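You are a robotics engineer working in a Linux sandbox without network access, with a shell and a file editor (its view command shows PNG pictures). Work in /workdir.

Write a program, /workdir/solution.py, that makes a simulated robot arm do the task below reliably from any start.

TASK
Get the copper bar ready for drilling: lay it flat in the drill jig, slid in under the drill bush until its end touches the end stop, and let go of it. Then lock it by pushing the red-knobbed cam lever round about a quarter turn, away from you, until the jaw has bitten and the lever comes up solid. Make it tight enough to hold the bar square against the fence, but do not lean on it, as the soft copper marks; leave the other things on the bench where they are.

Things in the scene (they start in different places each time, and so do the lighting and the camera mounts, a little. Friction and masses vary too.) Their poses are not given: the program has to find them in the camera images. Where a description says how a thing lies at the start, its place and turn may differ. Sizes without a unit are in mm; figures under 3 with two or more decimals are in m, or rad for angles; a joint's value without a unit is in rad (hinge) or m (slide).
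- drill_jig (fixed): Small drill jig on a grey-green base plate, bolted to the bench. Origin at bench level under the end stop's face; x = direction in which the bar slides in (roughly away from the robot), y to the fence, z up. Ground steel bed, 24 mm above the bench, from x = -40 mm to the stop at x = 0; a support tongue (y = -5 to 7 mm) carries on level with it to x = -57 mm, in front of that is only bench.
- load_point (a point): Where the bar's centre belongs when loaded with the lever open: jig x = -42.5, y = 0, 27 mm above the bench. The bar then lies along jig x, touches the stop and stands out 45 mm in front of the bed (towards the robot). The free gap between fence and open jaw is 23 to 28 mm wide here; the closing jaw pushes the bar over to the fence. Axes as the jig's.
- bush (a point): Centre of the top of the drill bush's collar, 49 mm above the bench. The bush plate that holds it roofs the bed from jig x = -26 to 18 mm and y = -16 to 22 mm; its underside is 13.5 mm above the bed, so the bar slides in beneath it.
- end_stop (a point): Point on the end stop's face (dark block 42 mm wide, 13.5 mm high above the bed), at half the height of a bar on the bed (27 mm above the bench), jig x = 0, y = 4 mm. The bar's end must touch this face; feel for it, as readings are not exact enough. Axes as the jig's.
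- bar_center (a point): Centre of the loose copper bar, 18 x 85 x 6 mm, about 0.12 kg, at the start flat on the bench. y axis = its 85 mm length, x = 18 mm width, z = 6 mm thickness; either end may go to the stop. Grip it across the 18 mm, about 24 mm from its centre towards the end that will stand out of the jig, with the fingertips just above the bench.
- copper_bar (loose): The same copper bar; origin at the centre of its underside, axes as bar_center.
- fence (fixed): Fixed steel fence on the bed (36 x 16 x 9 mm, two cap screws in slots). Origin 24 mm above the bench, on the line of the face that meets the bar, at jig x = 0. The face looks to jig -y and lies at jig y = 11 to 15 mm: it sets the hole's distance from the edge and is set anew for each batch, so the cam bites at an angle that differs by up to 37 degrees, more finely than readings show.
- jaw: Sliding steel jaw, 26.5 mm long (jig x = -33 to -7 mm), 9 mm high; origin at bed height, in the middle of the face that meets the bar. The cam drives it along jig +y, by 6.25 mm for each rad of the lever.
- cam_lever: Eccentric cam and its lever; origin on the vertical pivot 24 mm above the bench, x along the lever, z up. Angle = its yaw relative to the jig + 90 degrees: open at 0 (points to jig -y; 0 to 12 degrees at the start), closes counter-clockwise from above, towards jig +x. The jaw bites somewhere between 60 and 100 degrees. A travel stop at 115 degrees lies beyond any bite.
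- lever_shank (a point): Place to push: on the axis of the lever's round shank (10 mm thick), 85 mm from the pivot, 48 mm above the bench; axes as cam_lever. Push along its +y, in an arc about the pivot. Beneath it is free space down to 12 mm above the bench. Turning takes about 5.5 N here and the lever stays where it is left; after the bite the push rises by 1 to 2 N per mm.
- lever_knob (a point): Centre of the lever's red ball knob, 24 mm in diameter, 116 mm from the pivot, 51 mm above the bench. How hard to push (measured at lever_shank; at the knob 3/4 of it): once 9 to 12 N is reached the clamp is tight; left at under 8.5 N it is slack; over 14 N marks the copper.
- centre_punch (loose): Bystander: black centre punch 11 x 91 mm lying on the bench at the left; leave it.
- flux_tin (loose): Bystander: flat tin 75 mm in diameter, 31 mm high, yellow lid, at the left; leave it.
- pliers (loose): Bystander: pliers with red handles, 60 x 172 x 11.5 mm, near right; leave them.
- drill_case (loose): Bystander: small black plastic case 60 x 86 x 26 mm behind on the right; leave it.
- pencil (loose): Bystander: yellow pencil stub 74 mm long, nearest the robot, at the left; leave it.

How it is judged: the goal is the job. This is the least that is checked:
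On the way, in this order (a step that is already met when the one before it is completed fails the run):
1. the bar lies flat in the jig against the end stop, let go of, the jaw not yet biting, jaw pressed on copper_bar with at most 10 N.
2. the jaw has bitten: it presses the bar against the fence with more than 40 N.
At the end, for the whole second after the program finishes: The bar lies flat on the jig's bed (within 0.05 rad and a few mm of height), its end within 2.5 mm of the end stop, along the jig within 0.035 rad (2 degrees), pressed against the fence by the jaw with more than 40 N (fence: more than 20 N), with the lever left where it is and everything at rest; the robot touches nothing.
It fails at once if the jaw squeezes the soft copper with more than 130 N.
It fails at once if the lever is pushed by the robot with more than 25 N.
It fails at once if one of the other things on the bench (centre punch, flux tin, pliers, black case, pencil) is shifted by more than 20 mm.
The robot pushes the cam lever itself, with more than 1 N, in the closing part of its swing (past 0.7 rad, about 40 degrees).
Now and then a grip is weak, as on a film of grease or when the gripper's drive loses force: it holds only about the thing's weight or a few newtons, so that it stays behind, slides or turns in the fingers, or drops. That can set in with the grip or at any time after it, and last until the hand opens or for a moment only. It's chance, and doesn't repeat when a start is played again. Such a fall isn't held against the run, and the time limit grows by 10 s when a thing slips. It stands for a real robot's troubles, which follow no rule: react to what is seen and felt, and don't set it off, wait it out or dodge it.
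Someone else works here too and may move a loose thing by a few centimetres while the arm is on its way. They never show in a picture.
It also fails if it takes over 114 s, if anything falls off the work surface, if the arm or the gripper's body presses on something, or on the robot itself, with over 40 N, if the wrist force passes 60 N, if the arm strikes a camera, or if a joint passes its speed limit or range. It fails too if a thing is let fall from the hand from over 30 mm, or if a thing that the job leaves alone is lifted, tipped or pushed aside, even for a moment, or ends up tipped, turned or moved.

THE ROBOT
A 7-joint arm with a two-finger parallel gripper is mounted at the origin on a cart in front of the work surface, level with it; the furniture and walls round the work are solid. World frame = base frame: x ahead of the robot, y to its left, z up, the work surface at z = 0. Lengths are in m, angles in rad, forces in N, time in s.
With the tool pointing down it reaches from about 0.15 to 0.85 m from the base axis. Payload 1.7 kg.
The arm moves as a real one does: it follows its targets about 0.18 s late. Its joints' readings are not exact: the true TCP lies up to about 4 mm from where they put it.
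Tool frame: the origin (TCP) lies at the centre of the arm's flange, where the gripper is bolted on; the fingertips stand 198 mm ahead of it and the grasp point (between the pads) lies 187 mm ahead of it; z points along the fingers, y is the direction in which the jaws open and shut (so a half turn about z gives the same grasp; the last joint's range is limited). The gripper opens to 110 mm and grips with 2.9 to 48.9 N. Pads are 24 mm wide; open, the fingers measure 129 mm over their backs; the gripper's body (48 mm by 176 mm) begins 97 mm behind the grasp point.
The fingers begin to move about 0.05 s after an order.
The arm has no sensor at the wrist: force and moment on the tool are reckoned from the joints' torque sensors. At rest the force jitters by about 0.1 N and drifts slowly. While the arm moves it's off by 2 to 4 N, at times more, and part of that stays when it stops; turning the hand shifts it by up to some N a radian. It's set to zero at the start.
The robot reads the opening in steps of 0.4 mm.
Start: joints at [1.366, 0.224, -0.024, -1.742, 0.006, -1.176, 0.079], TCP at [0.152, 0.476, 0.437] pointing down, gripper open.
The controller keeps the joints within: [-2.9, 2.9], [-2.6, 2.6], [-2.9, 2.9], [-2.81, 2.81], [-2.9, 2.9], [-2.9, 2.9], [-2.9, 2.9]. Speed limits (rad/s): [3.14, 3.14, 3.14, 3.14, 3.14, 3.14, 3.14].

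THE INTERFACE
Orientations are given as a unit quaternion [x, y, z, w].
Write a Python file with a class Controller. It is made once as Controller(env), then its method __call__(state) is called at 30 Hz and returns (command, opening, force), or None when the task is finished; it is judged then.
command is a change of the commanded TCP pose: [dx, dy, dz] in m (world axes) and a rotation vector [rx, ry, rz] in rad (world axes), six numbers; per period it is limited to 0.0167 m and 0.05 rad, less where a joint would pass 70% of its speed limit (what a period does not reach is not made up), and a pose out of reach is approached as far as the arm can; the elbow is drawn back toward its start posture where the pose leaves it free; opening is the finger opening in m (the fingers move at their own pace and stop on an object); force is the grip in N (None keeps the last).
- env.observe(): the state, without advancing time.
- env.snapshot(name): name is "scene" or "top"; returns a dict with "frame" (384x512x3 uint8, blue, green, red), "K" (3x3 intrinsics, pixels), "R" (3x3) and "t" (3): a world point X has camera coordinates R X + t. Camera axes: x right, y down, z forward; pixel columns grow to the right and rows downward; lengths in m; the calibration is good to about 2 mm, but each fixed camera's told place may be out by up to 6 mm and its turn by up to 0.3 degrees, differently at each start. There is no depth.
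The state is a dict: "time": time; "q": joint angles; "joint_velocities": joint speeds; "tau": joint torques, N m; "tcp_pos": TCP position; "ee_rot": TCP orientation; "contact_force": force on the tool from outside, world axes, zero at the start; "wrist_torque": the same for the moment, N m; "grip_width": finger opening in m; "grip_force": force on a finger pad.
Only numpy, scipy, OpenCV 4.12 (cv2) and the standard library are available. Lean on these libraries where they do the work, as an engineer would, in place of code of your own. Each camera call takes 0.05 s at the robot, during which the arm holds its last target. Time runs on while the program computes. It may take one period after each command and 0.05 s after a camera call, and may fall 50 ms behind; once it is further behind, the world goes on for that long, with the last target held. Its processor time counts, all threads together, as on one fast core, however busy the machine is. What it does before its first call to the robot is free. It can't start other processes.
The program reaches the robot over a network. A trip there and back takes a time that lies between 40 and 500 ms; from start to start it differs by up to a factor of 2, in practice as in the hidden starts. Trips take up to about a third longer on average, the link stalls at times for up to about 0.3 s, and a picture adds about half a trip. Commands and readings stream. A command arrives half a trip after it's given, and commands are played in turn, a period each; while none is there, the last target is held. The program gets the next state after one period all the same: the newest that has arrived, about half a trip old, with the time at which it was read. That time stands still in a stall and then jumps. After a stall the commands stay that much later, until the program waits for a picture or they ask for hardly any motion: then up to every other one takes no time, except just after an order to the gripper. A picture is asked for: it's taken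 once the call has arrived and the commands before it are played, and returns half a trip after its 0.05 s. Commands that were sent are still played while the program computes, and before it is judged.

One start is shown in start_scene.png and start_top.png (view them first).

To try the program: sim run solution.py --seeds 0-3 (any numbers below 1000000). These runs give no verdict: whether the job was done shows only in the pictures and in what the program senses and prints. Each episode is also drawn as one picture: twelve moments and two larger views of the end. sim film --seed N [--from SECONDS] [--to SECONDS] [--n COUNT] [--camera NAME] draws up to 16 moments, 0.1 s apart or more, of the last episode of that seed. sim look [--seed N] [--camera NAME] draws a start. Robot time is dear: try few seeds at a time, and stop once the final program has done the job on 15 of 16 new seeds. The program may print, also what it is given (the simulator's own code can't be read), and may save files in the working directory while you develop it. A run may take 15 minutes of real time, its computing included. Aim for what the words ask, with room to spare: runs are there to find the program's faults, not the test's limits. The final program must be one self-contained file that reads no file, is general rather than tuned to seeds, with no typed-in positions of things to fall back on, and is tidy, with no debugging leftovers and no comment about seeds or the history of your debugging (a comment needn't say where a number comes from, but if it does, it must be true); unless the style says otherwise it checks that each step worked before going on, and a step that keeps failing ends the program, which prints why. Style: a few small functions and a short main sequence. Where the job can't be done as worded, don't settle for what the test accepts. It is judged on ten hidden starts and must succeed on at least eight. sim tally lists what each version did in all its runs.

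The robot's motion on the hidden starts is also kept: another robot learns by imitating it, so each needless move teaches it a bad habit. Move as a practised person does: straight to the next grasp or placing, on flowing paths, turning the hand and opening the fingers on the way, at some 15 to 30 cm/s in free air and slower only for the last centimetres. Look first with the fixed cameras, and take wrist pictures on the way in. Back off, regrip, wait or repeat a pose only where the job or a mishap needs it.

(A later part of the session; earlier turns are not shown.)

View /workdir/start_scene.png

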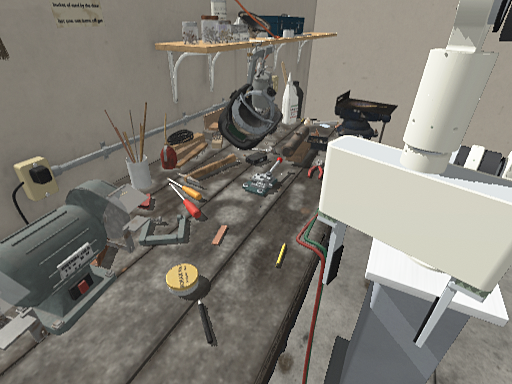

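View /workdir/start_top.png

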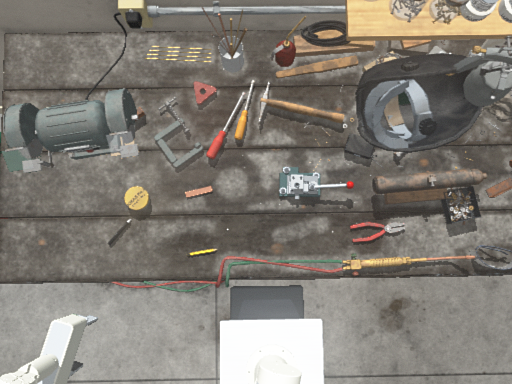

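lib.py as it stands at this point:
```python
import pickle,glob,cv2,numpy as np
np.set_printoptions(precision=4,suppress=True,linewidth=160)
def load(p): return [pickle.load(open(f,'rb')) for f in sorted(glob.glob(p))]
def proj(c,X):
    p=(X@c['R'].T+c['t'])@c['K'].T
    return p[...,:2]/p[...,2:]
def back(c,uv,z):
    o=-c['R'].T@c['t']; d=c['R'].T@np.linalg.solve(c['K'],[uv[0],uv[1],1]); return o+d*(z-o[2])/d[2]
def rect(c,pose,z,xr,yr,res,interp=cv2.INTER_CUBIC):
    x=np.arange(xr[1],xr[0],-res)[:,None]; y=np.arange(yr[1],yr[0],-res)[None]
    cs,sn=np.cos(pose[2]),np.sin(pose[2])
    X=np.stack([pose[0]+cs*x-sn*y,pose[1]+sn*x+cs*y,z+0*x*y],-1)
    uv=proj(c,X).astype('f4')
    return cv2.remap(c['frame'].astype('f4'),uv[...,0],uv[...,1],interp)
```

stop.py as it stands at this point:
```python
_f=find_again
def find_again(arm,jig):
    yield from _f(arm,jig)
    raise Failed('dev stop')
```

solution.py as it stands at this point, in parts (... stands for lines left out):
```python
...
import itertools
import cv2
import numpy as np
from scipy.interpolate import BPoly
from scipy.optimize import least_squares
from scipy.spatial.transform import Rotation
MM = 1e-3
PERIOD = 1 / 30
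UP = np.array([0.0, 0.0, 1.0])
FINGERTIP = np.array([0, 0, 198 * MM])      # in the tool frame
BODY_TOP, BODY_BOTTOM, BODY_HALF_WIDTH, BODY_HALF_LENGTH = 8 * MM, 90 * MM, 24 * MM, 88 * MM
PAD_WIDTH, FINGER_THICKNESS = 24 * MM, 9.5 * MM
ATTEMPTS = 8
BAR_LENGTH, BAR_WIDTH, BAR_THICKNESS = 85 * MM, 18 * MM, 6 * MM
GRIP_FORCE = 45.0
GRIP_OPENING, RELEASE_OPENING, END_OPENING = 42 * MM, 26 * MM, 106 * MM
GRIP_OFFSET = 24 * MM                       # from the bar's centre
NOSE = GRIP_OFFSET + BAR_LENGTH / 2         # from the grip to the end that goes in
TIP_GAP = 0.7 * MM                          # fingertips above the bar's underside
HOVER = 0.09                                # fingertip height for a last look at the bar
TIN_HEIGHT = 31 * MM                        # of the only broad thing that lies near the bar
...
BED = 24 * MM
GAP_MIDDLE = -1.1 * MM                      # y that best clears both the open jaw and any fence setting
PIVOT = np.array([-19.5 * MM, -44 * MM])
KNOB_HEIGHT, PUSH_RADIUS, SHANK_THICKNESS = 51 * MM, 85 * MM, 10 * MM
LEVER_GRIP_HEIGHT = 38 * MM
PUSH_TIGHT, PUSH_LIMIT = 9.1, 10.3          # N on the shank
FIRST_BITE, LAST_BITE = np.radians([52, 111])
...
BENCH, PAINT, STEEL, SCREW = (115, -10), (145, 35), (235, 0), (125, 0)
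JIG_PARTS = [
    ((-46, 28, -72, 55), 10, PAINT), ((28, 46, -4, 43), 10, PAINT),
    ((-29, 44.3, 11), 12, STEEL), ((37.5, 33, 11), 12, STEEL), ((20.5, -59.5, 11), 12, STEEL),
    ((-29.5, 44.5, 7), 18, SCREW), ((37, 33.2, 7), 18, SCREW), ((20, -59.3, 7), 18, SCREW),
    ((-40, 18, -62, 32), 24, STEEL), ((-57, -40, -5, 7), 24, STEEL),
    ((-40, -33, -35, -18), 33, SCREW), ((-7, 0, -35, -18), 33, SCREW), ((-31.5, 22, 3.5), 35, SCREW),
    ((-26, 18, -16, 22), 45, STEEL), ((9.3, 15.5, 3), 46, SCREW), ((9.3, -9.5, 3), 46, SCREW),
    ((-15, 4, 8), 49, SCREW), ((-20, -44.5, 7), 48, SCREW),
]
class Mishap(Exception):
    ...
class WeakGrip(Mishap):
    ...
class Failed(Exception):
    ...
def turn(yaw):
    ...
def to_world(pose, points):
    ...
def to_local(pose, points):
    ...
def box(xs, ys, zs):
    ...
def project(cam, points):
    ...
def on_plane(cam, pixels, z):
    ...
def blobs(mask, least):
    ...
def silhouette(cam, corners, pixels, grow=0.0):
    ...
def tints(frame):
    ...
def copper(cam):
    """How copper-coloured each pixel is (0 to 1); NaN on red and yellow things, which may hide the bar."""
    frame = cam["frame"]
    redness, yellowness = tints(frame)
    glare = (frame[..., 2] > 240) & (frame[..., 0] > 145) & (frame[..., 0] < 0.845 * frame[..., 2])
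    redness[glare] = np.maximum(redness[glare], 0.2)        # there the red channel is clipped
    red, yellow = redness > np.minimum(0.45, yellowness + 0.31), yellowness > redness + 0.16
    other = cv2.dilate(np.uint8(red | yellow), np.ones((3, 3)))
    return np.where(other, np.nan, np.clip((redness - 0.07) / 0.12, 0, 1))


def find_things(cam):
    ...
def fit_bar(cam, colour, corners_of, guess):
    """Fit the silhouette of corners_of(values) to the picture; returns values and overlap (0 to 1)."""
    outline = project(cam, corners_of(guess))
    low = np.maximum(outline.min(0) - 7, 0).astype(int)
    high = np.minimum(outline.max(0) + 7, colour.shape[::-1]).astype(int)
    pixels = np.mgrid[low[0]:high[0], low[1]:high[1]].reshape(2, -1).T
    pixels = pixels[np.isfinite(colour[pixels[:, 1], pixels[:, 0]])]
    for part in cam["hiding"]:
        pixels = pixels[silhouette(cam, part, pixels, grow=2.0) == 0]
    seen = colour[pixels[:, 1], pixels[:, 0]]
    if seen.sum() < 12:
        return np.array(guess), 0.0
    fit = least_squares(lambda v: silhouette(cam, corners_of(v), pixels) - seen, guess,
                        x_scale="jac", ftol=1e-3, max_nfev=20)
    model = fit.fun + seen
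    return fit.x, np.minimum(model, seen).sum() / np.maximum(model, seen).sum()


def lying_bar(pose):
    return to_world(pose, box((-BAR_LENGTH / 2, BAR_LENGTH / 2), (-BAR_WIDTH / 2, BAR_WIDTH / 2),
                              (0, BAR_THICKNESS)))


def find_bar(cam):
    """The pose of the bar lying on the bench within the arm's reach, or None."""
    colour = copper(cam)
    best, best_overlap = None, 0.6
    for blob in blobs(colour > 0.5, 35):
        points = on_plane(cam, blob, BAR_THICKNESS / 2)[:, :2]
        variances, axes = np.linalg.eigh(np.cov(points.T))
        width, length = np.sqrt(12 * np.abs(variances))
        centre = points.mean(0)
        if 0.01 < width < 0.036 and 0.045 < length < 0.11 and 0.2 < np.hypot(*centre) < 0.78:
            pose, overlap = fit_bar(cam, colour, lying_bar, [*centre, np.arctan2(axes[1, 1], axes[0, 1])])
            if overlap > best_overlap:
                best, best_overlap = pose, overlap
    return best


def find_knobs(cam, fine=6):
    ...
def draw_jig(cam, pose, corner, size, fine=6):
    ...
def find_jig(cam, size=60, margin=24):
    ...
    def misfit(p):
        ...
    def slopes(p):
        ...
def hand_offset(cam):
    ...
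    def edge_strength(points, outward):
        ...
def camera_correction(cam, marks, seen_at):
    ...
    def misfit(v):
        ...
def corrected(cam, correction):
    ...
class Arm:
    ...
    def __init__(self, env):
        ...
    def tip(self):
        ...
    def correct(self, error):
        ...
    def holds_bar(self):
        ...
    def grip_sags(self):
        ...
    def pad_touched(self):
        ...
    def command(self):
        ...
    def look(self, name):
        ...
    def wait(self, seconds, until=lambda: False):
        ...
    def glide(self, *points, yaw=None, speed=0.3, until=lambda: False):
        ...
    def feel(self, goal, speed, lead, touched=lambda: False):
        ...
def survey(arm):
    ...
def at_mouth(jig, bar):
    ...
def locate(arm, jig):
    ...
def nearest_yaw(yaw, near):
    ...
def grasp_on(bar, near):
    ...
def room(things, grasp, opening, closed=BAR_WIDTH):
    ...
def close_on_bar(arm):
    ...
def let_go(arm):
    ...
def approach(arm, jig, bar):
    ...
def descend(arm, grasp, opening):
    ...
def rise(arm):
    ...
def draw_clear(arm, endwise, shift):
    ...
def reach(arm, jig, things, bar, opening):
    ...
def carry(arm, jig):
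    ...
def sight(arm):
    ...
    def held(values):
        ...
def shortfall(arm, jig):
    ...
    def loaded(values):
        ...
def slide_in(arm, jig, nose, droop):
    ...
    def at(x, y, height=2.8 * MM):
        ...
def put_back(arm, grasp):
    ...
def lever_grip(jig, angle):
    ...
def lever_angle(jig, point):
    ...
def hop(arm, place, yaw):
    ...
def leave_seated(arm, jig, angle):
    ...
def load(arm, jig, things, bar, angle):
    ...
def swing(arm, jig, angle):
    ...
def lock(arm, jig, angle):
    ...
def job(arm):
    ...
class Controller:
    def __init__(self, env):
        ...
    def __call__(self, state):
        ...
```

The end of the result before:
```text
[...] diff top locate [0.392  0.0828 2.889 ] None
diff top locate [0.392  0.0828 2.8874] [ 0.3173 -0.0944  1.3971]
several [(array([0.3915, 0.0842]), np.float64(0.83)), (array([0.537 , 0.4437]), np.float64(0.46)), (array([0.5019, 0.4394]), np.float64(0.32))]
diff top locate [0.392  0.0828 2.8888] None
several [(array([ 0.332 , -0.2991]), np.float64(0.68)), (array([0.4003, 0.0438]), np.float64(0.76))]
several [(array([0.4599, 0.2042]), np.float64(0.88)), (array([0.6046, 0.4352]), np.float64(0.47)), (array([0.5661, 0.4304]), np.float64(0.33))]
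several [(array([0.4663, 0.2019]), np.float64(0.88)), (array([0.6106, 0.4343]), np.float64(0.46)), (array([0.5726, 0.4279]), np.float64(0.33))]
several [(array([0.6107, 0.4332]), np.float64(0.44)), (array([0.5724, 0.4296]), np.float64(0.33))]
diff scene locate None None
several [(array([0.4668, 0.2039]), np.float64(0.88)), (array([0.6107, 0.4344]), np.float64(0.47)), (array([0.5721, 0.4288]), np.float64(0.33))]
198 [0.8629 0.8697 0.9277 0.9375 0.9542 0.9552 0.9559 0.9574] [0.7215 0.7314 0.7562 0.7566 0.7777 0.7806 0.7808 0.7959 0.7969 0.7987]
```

```bash
cd /workdir; python - <<'E'
s=open('solution.py').read()
a=s.index("    pixels = pixels[np.isfinite"); b=s.index("def lying_bar")
s=s[:a]+'''    for part in cam["hiding"]:
        pixels = pixels[silhouette(cam, part, pixels, grow=2.0) == 0]
    seen = colour[pixels[:, 1], pixels[:, 0]]
    known = np.isfinite(seen)
    pixels, unknown, seen = pixels[known], pixels[~known], seen[known]
    if seen.sum() < 12:
        return np.array(guess), 0.0
    fit = least_squares(lambda v: silhouette(cam, corners_of(v), pixels) - seen, guess,
                        x_scale="jac", ftol=1e-3, max_nfev=20)
    model, unconfirmed = fit.fun + seen, silhouette(cam, corners_of(fit.x), unknown)
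    return fit.x, np.minimum(model, seen).sum() / (np.maximum(model, seen).sum() + unconfirmed.sum() / 2)


'''+s[b:]
open('solution.py','w').write(s)
E
python - <<'E'
from lib import *
import solution as S
from solution import *
best=[];rest=[];si=[];sh=[]
fb=S.fit_bar; cand=[]
def f(*a):
    r=fb(*a); cand.append(r); return r
S.fit_bar=f
class A:
    def __init__(s,p): s.p=p; s.target=p['target']; s.yaw=p['yaw']
    def look(s,n): return s.p
for e in load('d/e[4-9]*'):
  for p in e['pics']:
    cand.clear()
    if p['tag']=='sight' and p['name']=='scene':
        S.hand_offset=lambda c:None
        try: S.sight(A(p))
        except S.Mishap: pass
        si.append(cand[0][1])
    elif p['tag']=='shortfall': sh.append(S.shortfall(A(p),e['jig']))
    elif p['tag'] in('survey','locate','reach','find_again'):
        a=S.find_bar(p); o=sorted(c[1] for c in cand)
        if a is not None: best.append(o.pop())
        rest+=o
print('true',np.sort(best)[:8],'\nfalse',np.sort(rest)[-8:],'\nsight',np.sort(si)[:8],'\nshort',np.sort(np.array(sh)[:,1])[:8],np.sort(np.array(sh)[:,0])[[0,1,-3,-2,-1]])
E
```

```text
Traceback (most recent call last):
  File "<stdin>", line 12, in <module>
TypeError: load() missing 4 required positional arguments: 'jig', 'things', 'bar', and 'angle'
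```

```bash
cd /workdir; cat > t16.py <<'E'
from lib import *
import solution as S
best=[];rest=[];si=[];sh=[]
fb=S.fit_bar; cand=[]
def f(*a):
    r=fb(*a); cand.append(r); return r
S.fit_bar=f
class A:
    def __init__(s,p): s.p=p; s.target=p['target']; s.yaw=p['yaw']
    def look(s,n): return s.p
for e in load('d/e[4-9]*'):
  for p in e['pics']:
    cand.clear()
    if p['tag']=='sight' and p['name']=='scene':
        S.hand_offset=lambda c:None
        try: S.sight(A(p))
        except S.Mishap: pass
        si.append(cand[0][1])
    elif p['tag']=='shortfall': sh.append(S.shortfall(A(p),e['jig']))
    elif p['tag'] in('survey','locate','reach','find_again'):
        a=S.find_bar(p); o=sorted(c[1] for c in cand)
        if a is not None: best.append(o.pop())
        rest+=o
print('true',np.sort(best)[:8],'\nfalse',np.sort(rest)[-8:],'\nsight',np.sort(si)[:8],'\nshort',np.sort(np.array(sh)[:,1])[:8],np.sort(np.array(sh)[:,0])[[0,1,-3,-2,-1]])
E
python t16.py
```

```text
true [0.7215 0.7314 0.7506 0.7511 0.7535 0.7536 0.7777 0.7952] 
false [0.4457 0.4457 0.4943 0.4964 0.5598 0.5667 0.6019 0.6184] 
sight [0.3069 0.6544 0.6634 0.6833 0.7141 0.7205 0.7214 0.7327] 
short [0.6941 0.6979 0.7025 0.7103 0.7103 0.7176 0.7231 0.749 ] [-0.0031 -0.003   0.0015  0.0017  0.0081]
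```

```bash
cd /workdir; sed -i 's/best, best_overlap = None, 0.6$/best, best_overlap = None, 0.66/' solution.py; sed -i "s/        si.append(cand\[0\]\[1\])/        si.append(cand[0][1]); (cand[0][1]<.6) and print(e['jig'],p['st']['time'],cand)/" t16.py; python t16.py; awk 'length>120{print FNR}' solution.py; md5sum solution.py; sim run solution.py --seeds 300-307
```

```text
[ 0.637  -0.0859  0.1869] 9.1083 [(array([0.0658, 0.    ]), np.float64(0.3069469348813497))]
true [0.7215 0.7314 0.7506 0.7511 0.7535 0.7536 0.7777 0.7952] 
false [0.4457 0.4457 0.4943 0.4964 0.5598 0.5667 0.6019 0.6184] 
sight [0.3069 0.6544 0.6634 0.6833 0.7141 0.7205 0.7214 0.7327] 
short [0.6941 0.6979 0.7025 0.7103 0.7103 0.7176 0.7231 0.749 ] [-0.0031 -0.003   0.0015  0.0017  0.0081]
696cd3949d824a43646211f716c1ec2c  solution.py
seed 300: ran (21.52 s, 0.16 s of it while the program computed)
  peaks (forces smoothed over 0.04 s; joint_speed as a share of its limit): {'wrist_N': 19.46, 'joint_speed': 0.38}; upsets: ['copper_bar was moved 15 mm at 2.3 s']
  printed:
    Locked at 94 degrees
seed 301: ran (21.96 s, 0.13 s of it while the program computed)
  peaks (forces smoothed over 0.04 s; joint_speed as a share of its limit): {'wrist_N': 14.11, 'joint_speed': 0.31}; upsets: ['copper_bar was moved 23 mm at 2.2 s']
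  printed:
    Locked at 90 degrees
seed 302: ran (19.74 s, 0.15 s of it while the program computed)
  peaks (forces smoothed over 0.04 s; joint_speed as a share of its limit): {'wrist_N': 13.96, 'joint_speed': 0.3}; upsets: ['copper_bar was moved 35 mm at 2.4 s']
  printed:
    Locked at 71 degrees
seed 303: ran (22.53 s, 0.15 s of it while the program computed)
  peaks (forces smoothed over 0.04 s; joint_speed as a share of its limit): {'wrist_N': 17.03, 'joint_speed': 0.3}
  printed:
    Locked at 66 degrees
seed 304: ran (22.53 s, 0.12 s of it while the program computed)
  peaks (forces smoothed over 0.04 s; joint_speed as a share of its limit): {'wrist_N': 15.08, 'joint_speed': 0.36}
  printed:
    Locked at 91 degrees
seed 305: ran (20.97 s, 0.12 s of it while the program computed)
  peaks (forces smoothed over 0.04 s; joint_speed as a share of its limit): {'wrist_N': 15.27, 'joint_speed': 0.37}; upsets: ['copper_bar was moved 32 mm at 2.3 s']
  printed:
    Locked at 84 degrees
seed 306: ran (22.2 s, 0.13 s of it while the program computed)
  peaks (forces smoothed over 0.04 s; joint_speed as a share of its limit): {'wrist_N': 28.18, 'joint_speed': 0.3}; upsets: ['copper_bar was moved 31 mm at 1.9 s']
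  printed:
    Locked at 95 degrees
seed 307: ran (20.67 s, 0.14 s of it while the program computed)
  peaks (forces smoothed over 0.04 s; joint_speed as a share of its limit): {'wrist_N': 14.85, 'joint_speed': 0.3}
  printed:
    Locked at 67 degrees
seed 300 drawn, picture: /workdir/pics/film_64_300.png
seed 301 drawn, picture: /workdir/pics/film_64_301.png
seed 302 drawn, picture: /workdir/pics/film_64_302.png
seed 303 drawn, picture: /workdir/pics/film_64_303.png
seed 304 drawn, picture: /workdir/pics/film_64_304.png
seed 305 drawn, picture: /workdir/pics/film_64_305.png
seed 306 drawn, picture: /workdir/pics/film_64_306.png
seed 307 drawn, picture: /workdir/pics/film_64_307.png
8 run
```

```bash
cd /workdir; python - <<'E'
from lib import *
import solution as S, scipy.optimize as O
class A:
    def __init__(s,p): s.p=p; s.target=p['target']; s.yaw=p['yaw']
    def look(s,n): return s.p
S.hand_offset=lambda c:None
def ls(f,g,**k):
    r=O.least_squares(f,g,**k); print(r.x,r.cost,r.nfev,r.status,[round(.5*(f(np.array([.064,d]))**2).sum(),1) for d in np.arange(0,.014,.002)]); return r
S.least_squares=ls; ims=[]
for f in sorted(glob.glob('d/e[457]_6369*')):
    e=pickle.load(open(f,'rb')); p=[p for p in e['pics'] if p['tag']=='sight' and p['name']=='scene'][0]; print(f,p['st']['time'])
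    try: S.sight(A(p))
    except S.Mishap as m: print(m)
    u=proj(p,p['target']).astype(int); w=np.s_[u[1]-15:u[1]+15,u[0]-28:u[0]+12]; c=S.copper(p); o=cv2.cvtColor(np.uint8(255*np.nan_to_num(c)),8); o[np.isnan(c)]=(255,0,0)
    ims.append(cv2.resize(np.vstack([p['frame'][w],o[w]]),None,fx=10,fy=10,interpolation=0))
cv2.imwrite('pics/a.png',np.hstack(ims))
E
```

View /workdir/pics/a.png

```text
d/e4_6369.pkl 9.1083
[0.0658 0.    ] 12.460407024173762 5 2 [np.float64(12.5), np.float64(9.9), np.float64(7.2), np.float64(4.3), np.float64(2.2), np.float64(1.3), np.float64(1.6)]
the bar sits badly in the fingers
d/e5_6369.pkl 9.1083
[0.0637 0.0051] 1.4080304695169632 5 2 [np.float64(4.7), np.float64(2.8), np.float64(1.6), np.float64(1.5), np.float64(2.7), np.float64(4.6), np.float64(7.2)]
d/e7_6369.pkl 9.175
[0.0642 0.0048] 1.3187316640907878 5 2 [np.float64(4.7), np.float64(2.6), np.float64(1.4), np.float64(1.5), np.float64(3.0), np.float64(4.9), np.float64(7.6)]
```

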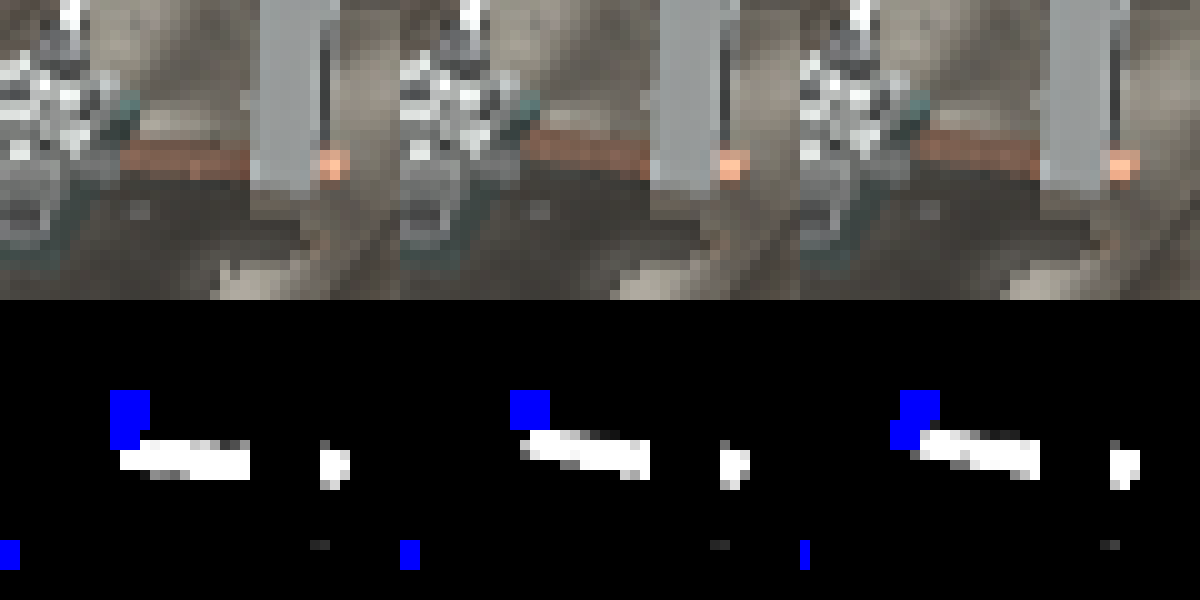

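```bash
cd /workdir; cp solution.py d/v3.py; python - <<'E'
s=open('solution.py').read()
def rep(a,b,n=1):
    global s
    assert s.count(a)==n,(a,s.count(a))
    s=s.replace(a,b)
rep('''    fit = least_squares(lambda v: silhouette(cam, corners_of(v), pixels) - seen, guess,
                        x_scale="jac", ftol=1e-3, max_nfev=20)
    model, unconfirmed = fit.fun + seen, silhouette(cam, corners_of(fit.x), unknown)
    return fit.x, np''','''    fit = least_squares(lambda change: silhouette(cam, corners_of(guess + change), pixels) - seen,
                        np.zeros(len(guess)), x_scale=4 * MM, ftol=1e-4, max_nfev=20)
    values = guess + fit.x
    model, unconfirmed = fit.fun + seen, silhouette(cam, corners_of(values), unknown)
    return values, np''')
rep("yellowness > redness + 0.16\n","yellowness > np.maximum(redness, 0) + 0.16\n")
open('solution.py','w').write(s)
E
python t16.py; python - <<'E'
from lib import *
import sys,time; sys.path.insert(0,'d'); import v3, solution as S
class A:
    def __init__(s,p): s.p=p; s.target=p['target']; s.yaw=p['yaw']
    def look(s,n): return s.p
d=[];si=[];T=[]
for m in (S,v3): m.hand_offset=lambda c:None
def sg(m,p):
    try: return np.array(m.sight(A(p)))*1e3
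    except m.Mishap: return np.array([np.nan]*2)
for e in load('d/e[4-9]*'):
  for p in e['pics']:
    if p['tag'] in('survey','locate','reach'):
        t=time.perf_counter(); a=S.find_bar(p); T.append(time.perf_counter()-t); b=v3.find_bar(p)
        if a is not None and b is not None: d.append(np.abs(a-b))
        elif (a is None)!=(b is None): print('differs',a,b)
    if p['tag']=='sight' and p['name']=='scene':
        a,b=sg(S,p),sg(v3,p)
        if not np.abs(a-b).max()<1: print(a,b)
print(np.max(d,0),max(T))
E
awk 'length>120{print FNR}' solution.py; md5sum solution.py
```

```text
true [0.7196 0.7309 0.7505 0.751  0.7535 0.7536 0.7777 0.7952] 
false [0.4628 0.4772 0.478  0.5213 0.5595 0.5663 0.6145 0.6223] 
sight [0.6812 0.6852 0.7225 0.7326 0.7457 0.7461 0.7483 0.7544] 
short [0.6982 0.7211 0.7243 0.7306 0.734  0.7425 0.7462 0.7512] [-0.0031 -0.003   0.0015  0.0017  0.0081]
[64.296  10.6124] [nan nan]
[nan nan] [nan nan]
[nan nan] [nan nan]
[nan nan] [nan nan]
[nan nan] [nan nan]
[nan nan] [nan nan]
[66.9604 -9.4317] [69.2026 -9.7419]
[ 69.7882 -11.9003] [nan nan]
[ 69.6545 -11.9899] [nan nan]
[nan nan] [nan nan]
[66.1486  3.8363] [68.4872  3.7481]
[62.581   2.8183] [61.3925  3.2662]
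[nan nan] [nan nan]
[0.0001 0.0002 0.0035] 0.02887668899984419
150796555a413403f128dc9e28f5f694  solution.py
```

```bash
cd /workdir; sim run solution.py --seeds 400-407 | grep -v drawn; sim run solution.py --seeds 408-415 | grep -v drawn; python - <<'E'
import cv2,glob,numpy as np
I=[]
for s in range(400,416):
    f=cv2.imread(glob.glob('pics/film_*_%d.png'%s)[0]); im=np.uint8(np.clip(cv2.resize(f[825:965,800:970],None,fx=2.7,fy=2.7,interpolation=2)*1.6,0,255)); cv2.putText(im,str(s),(5,20),0,.7,(0,255,255),2); I.append(im)
cv2.imwrite('pics/a.png',np.vstack([np.hstack(I[i:i+4]) for i in range(0,16,4)]))
E
```

View /workdir/pics/a.png

```text
seed 400: ran (19.99 s, 0.16 s of it while the program computed)
  peaks (forces smoothed over 0.04 s; joint_speed as a share of its limit): {'wrist_N': 14.57, 'joint_speed': 0.32}
  printed:
    Locked at 68 degrees
seed 401: ran (27.05 s, 0.15 s of it while the program computed)
  peaks (forces smoothed over 0.04 s; joint_speed as a share of its limit): {'wrist_N': 16.3, 'joint_speed': 0.39}; upsets: ['copper_bar was moved 19 mm at 2.1 s']
  printed:
    Locked at 83 degrees
seed 402: ran (26.88 s, 0.13 s of it while the program computed)
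  peaks (forces smoothed over 0.04 s; joint_speed as a share of its limit): {'wrist_N': 17.32, 'joint_speed': 0.38}; upsets: ['copper_bar was moved 20 mm at 2.0 s']
  printed:
    Locked at 64 degrees
seed 403: ran (19.47 s, 0.14 s of it while the program computed)
  peaks (forces smoothed over 0.04 s; joint_speed as a share of its limit): {'wrist_N': 17.72, 'joint_speed': 0.31}; upsets: ['copper_bar was moved 28 mm at 2.1 s']
  printed:
    Locked at 75 degrees
seed 404: ran (21.92 s, 0.13 s of it while the program computed)
  peaks (forces smoothed over 0.04 s; joint_speed as a share of its limit): {'wrist_N': 16.39, 'joint_speed': 0.29}; upsets: ['copper_bar was moved 27 mm at 2.7 s']
  printed:
    Locked at 77 degrees
seed 405: ran (21.46 s, 0.15 s of it while the program computed)
  peaks (forces smoothed over 0.04 s; joint_speed as a share of its limit): {'wrist_N': 17.82, 'joint_speed': 0.33}
  printed:
    Locked at 81 degrees
seed 406: ran (22.12 s, 0.15 s of it while the program computed)
  peaks (forces smoothed over 0.04 s; joint_speed as a share of its limit): {'wrist_N': 14.81, 'joint_speed': 0.31}
  printed:
    Locked at 88 degrees
seed 407: ran (19.42 s, 0.15 s of it while the program computed)
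  peaks (forces smoothed over 0.04 s; joint_speed as a share of its limit): {'wrist_N': 16.18, 'joint_speed': 0.3}
  printed:
    Locked at 73 degrees
8 run
seed 408: ran (22.08 s, 0.13 s of it while the program computed)
  peaks (forces smoothed over 0.04 s; joint_speed as a share of its limit): {'wrist_N': 14.01, 'joint_speed': 0.29}; upsets: ['copper_bar was moved 26 mm at 2.2 s']
  printed:
    Locked at 88 degrees
seed 409: ran (18.69 s, 0.11 s of it while the program computed)
  peaks (forces smoothed over 0.04 s; joint_speed as a share of its limit): {'wrist_N': 16.34, 'joint_speed': 0.3}
  printed:
    Locked at 65 degrees
seed 410: ran (20.42 s, 0.12 s of it while the program computed)
  peaks (forces smoothed over 0.04 s; joint_speed as a share of its limit): {'wrist_N': 15.87, 'joint_speed': 0.33}
  printed:
    Locked at 89 degrees
seed 411: ran (20.93 s, 0.12 s of it while the program computed)
  peaks (forces smoothed over 0.04 s; joint_speed as a share of its limit): {'wrist_N': 15.52, 'joint_speed': 0.3}; upsets: ['copper_bar was moved 29 mm at 2.5 s']
  printed:
    Locked at 77 degrees
seed 412: ran (21.75 s, 0.13 s of it while the program computed)
  peaks (forces smoothed over 0.04 s; joint_speed as a share of its limit): {'wrist_N': 15.91, 'joint_speed': 0.3}
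  printed:
    Locked at 97 degrees
seed 413: ran (21.35 s, 0.13 s of it while the program computed)
  peaks (forces smoothed over 0.04 s; joint_speed as a share of its limit): {'wrist_N': 14.88, 'joint_speed': 0.3}; upsets: ['copper_bar was moved 29 mm at 2.5 s']
  printed:
    Locked at 91 degrees
seed 414: ran (22.42 s, 0.14 s of it while the program computed)
  peaks (forces smoothed over 0.04 s; joint_speed as a share of its limit): {'wrist_N': 16.22, 'joint_speed': 0.35}
  printed:
    Locked at 98 degrees
seed 415: ran (22.67 s, 0.12 s of it while the program computed)
  peaks (forces smoothed over 0.04 s; joint_speed as a share of its limit): {'wrist_N': 16.15, 'joint_speed': 0.29}
  printed:
    Locked at 94 degrees
8 run
```

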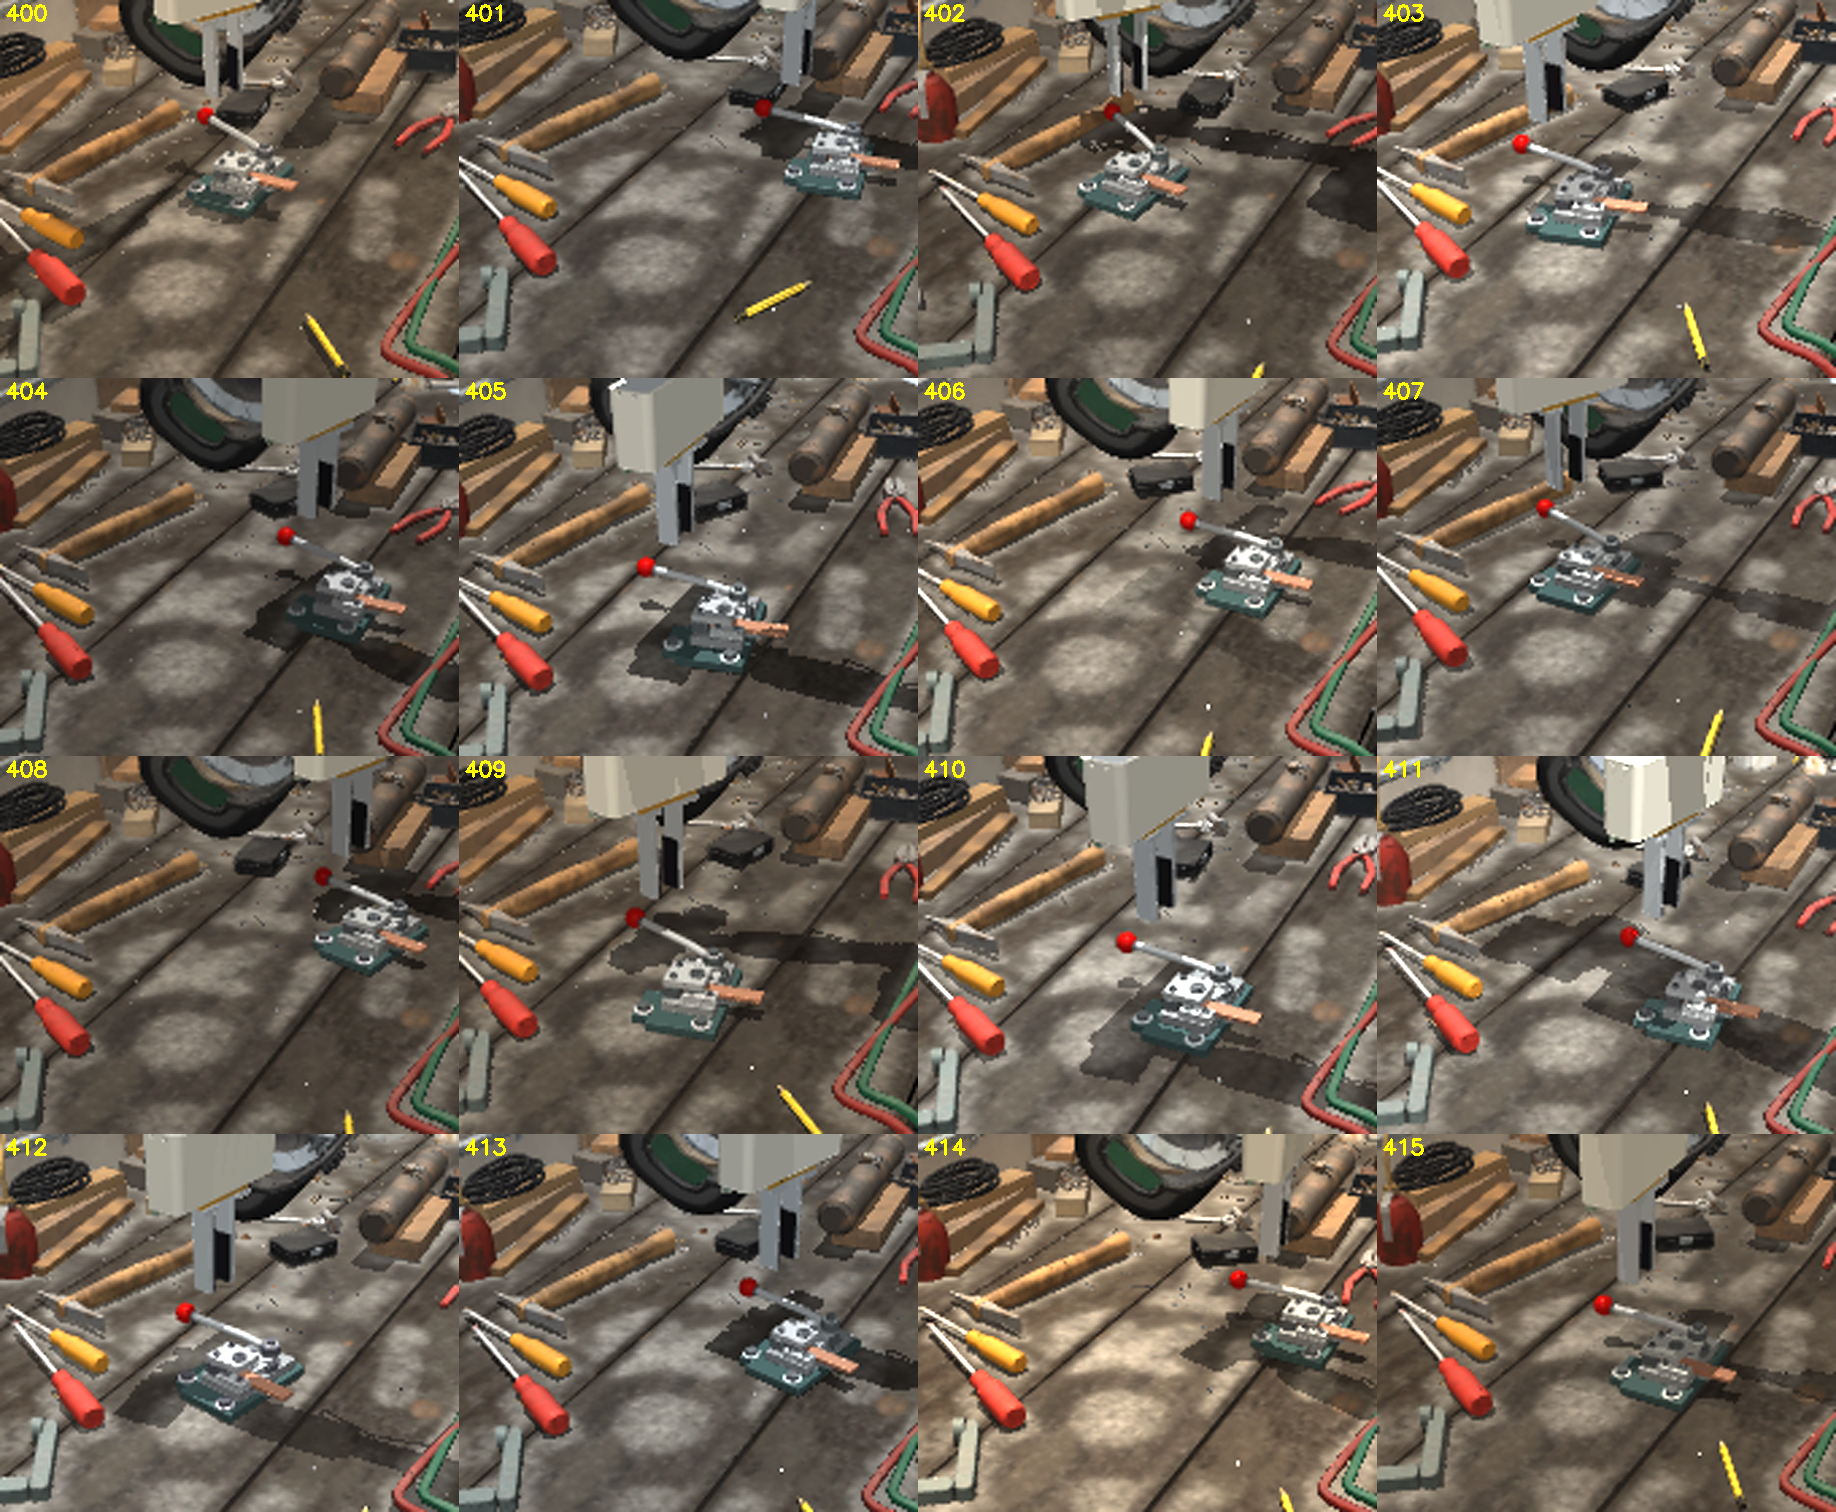

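```bash
cd /workdir; for s in 401 402; do sim film --seed $s --from 2.5 --to 13.5 --n 12; done; python - <<'E'
import cv2,glob,numpy as np
I=[cv2.imread(sorted(glob.glob('pics/part_*_%d.png'%s))[-1]) for s in (401,402)]
cv2.imwrite('pics/a.png',np.uint8(np.clip(np.vstack(I)*1.5,0,255)))
E
sim tally | tail -8; md5sum solution.py; grep -n -i -E "seed|debug|open\(" solution.py
```

View /workdir/pics/a.png

```text
picture: /workdir/pics/part_1_401.png
picture: /workdir/pics/part_2_402.png
version 7, dev.py: 4 runs, on seeds 7,17,35,38; peak wrist force 22 N, highest fall 4 mm, largest shift of a thing to be left alone 0 mm
version 8, dev.py: 6 runs, on seeds 14,38,100-103; peak wrist force 19 N, highest fall 0 mm, largest shift of a thing to be left alone 0 mm
version 9, solution.py: 8 runs, on seeds 200-207; peak wrist force 60 N, highest fall 0 mm, largest shift of a thing to be left alone 2 mm
version 10, dev.py: 1 runs, on seeds 203; peak wrist force 11 N, highest fall 0 mm, largest shift of a thing to be left alone 0 mm
version 11, solution.py: 1 runs, on seeds 203; peak wrist force 14 N, highest fall 0 mm, largest shift of a thing to be left alone 0 mm
version 12, dev.py: 3 runs, on seeds 7,9,15; peak wrist force 44 N, highest fall 26 mm, largest shift of a thing to be left alone 0 mm
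version 13, solution.py: 8 runs, on seeds 300-307; peak wrist force 28 N, highest fall 0 mm, largest shift of a thing to be left alone 0 mm
version 14, solution.py as it stands: 16 runs, on seeds 400-415; peak wrist force 18 N, highest fall 0 mm, largest shift of a thing to be left alone 0 mm
150796555a413403f128dc9e28f5f694  solution.py
```

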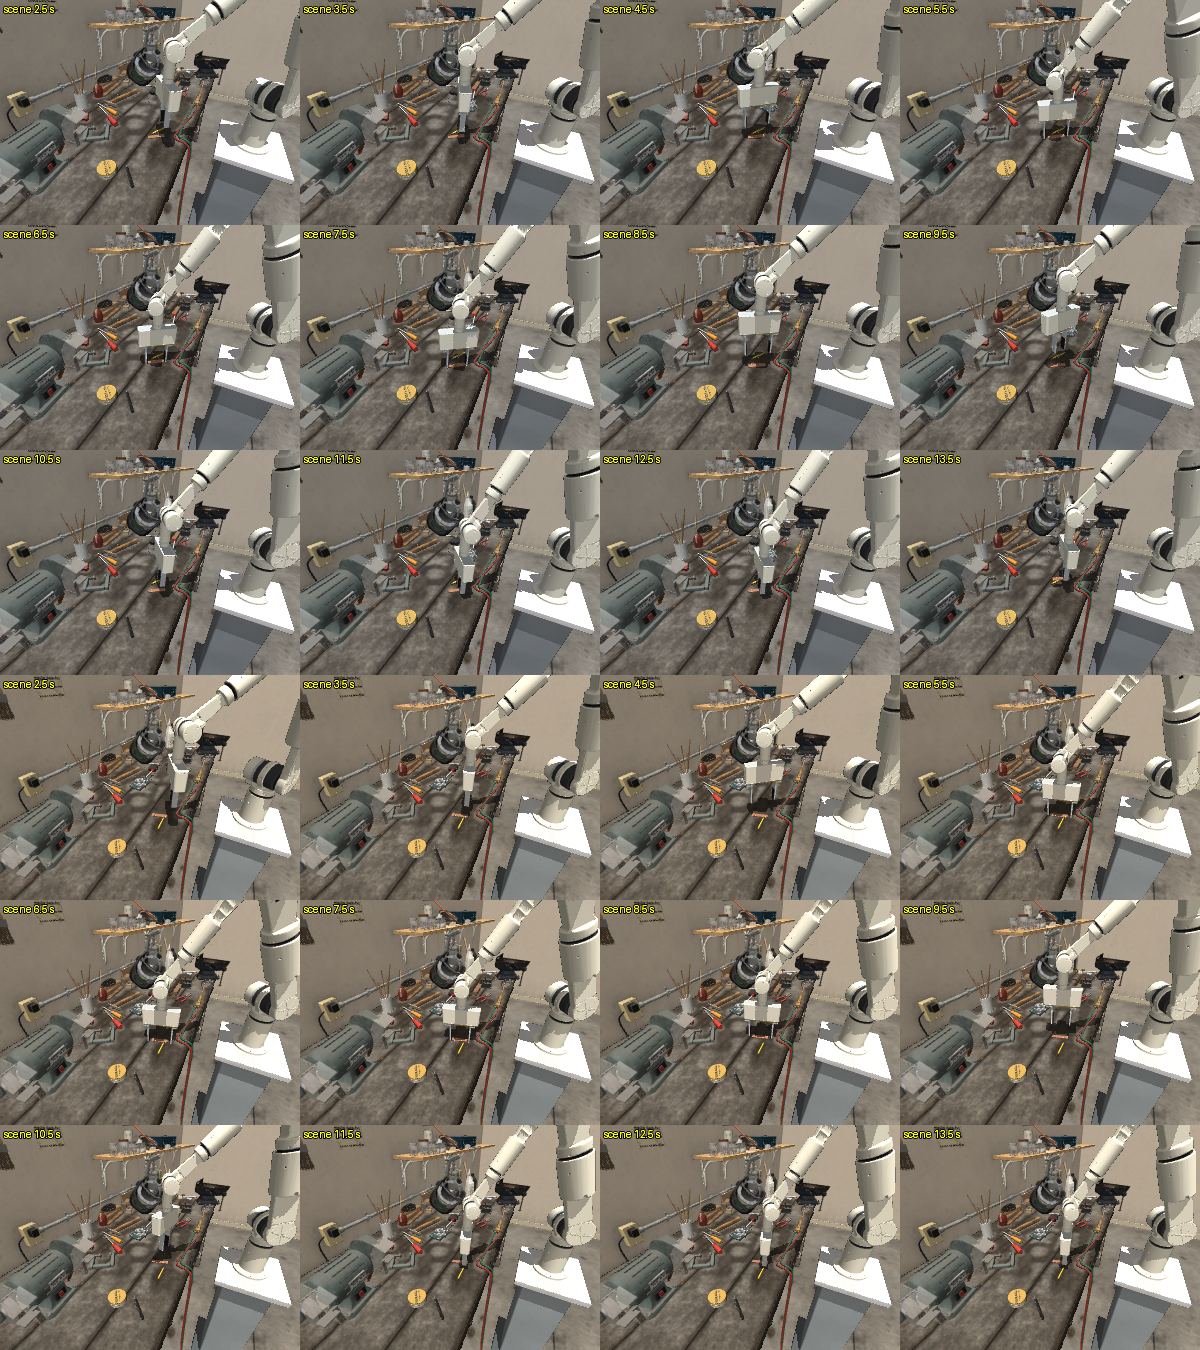

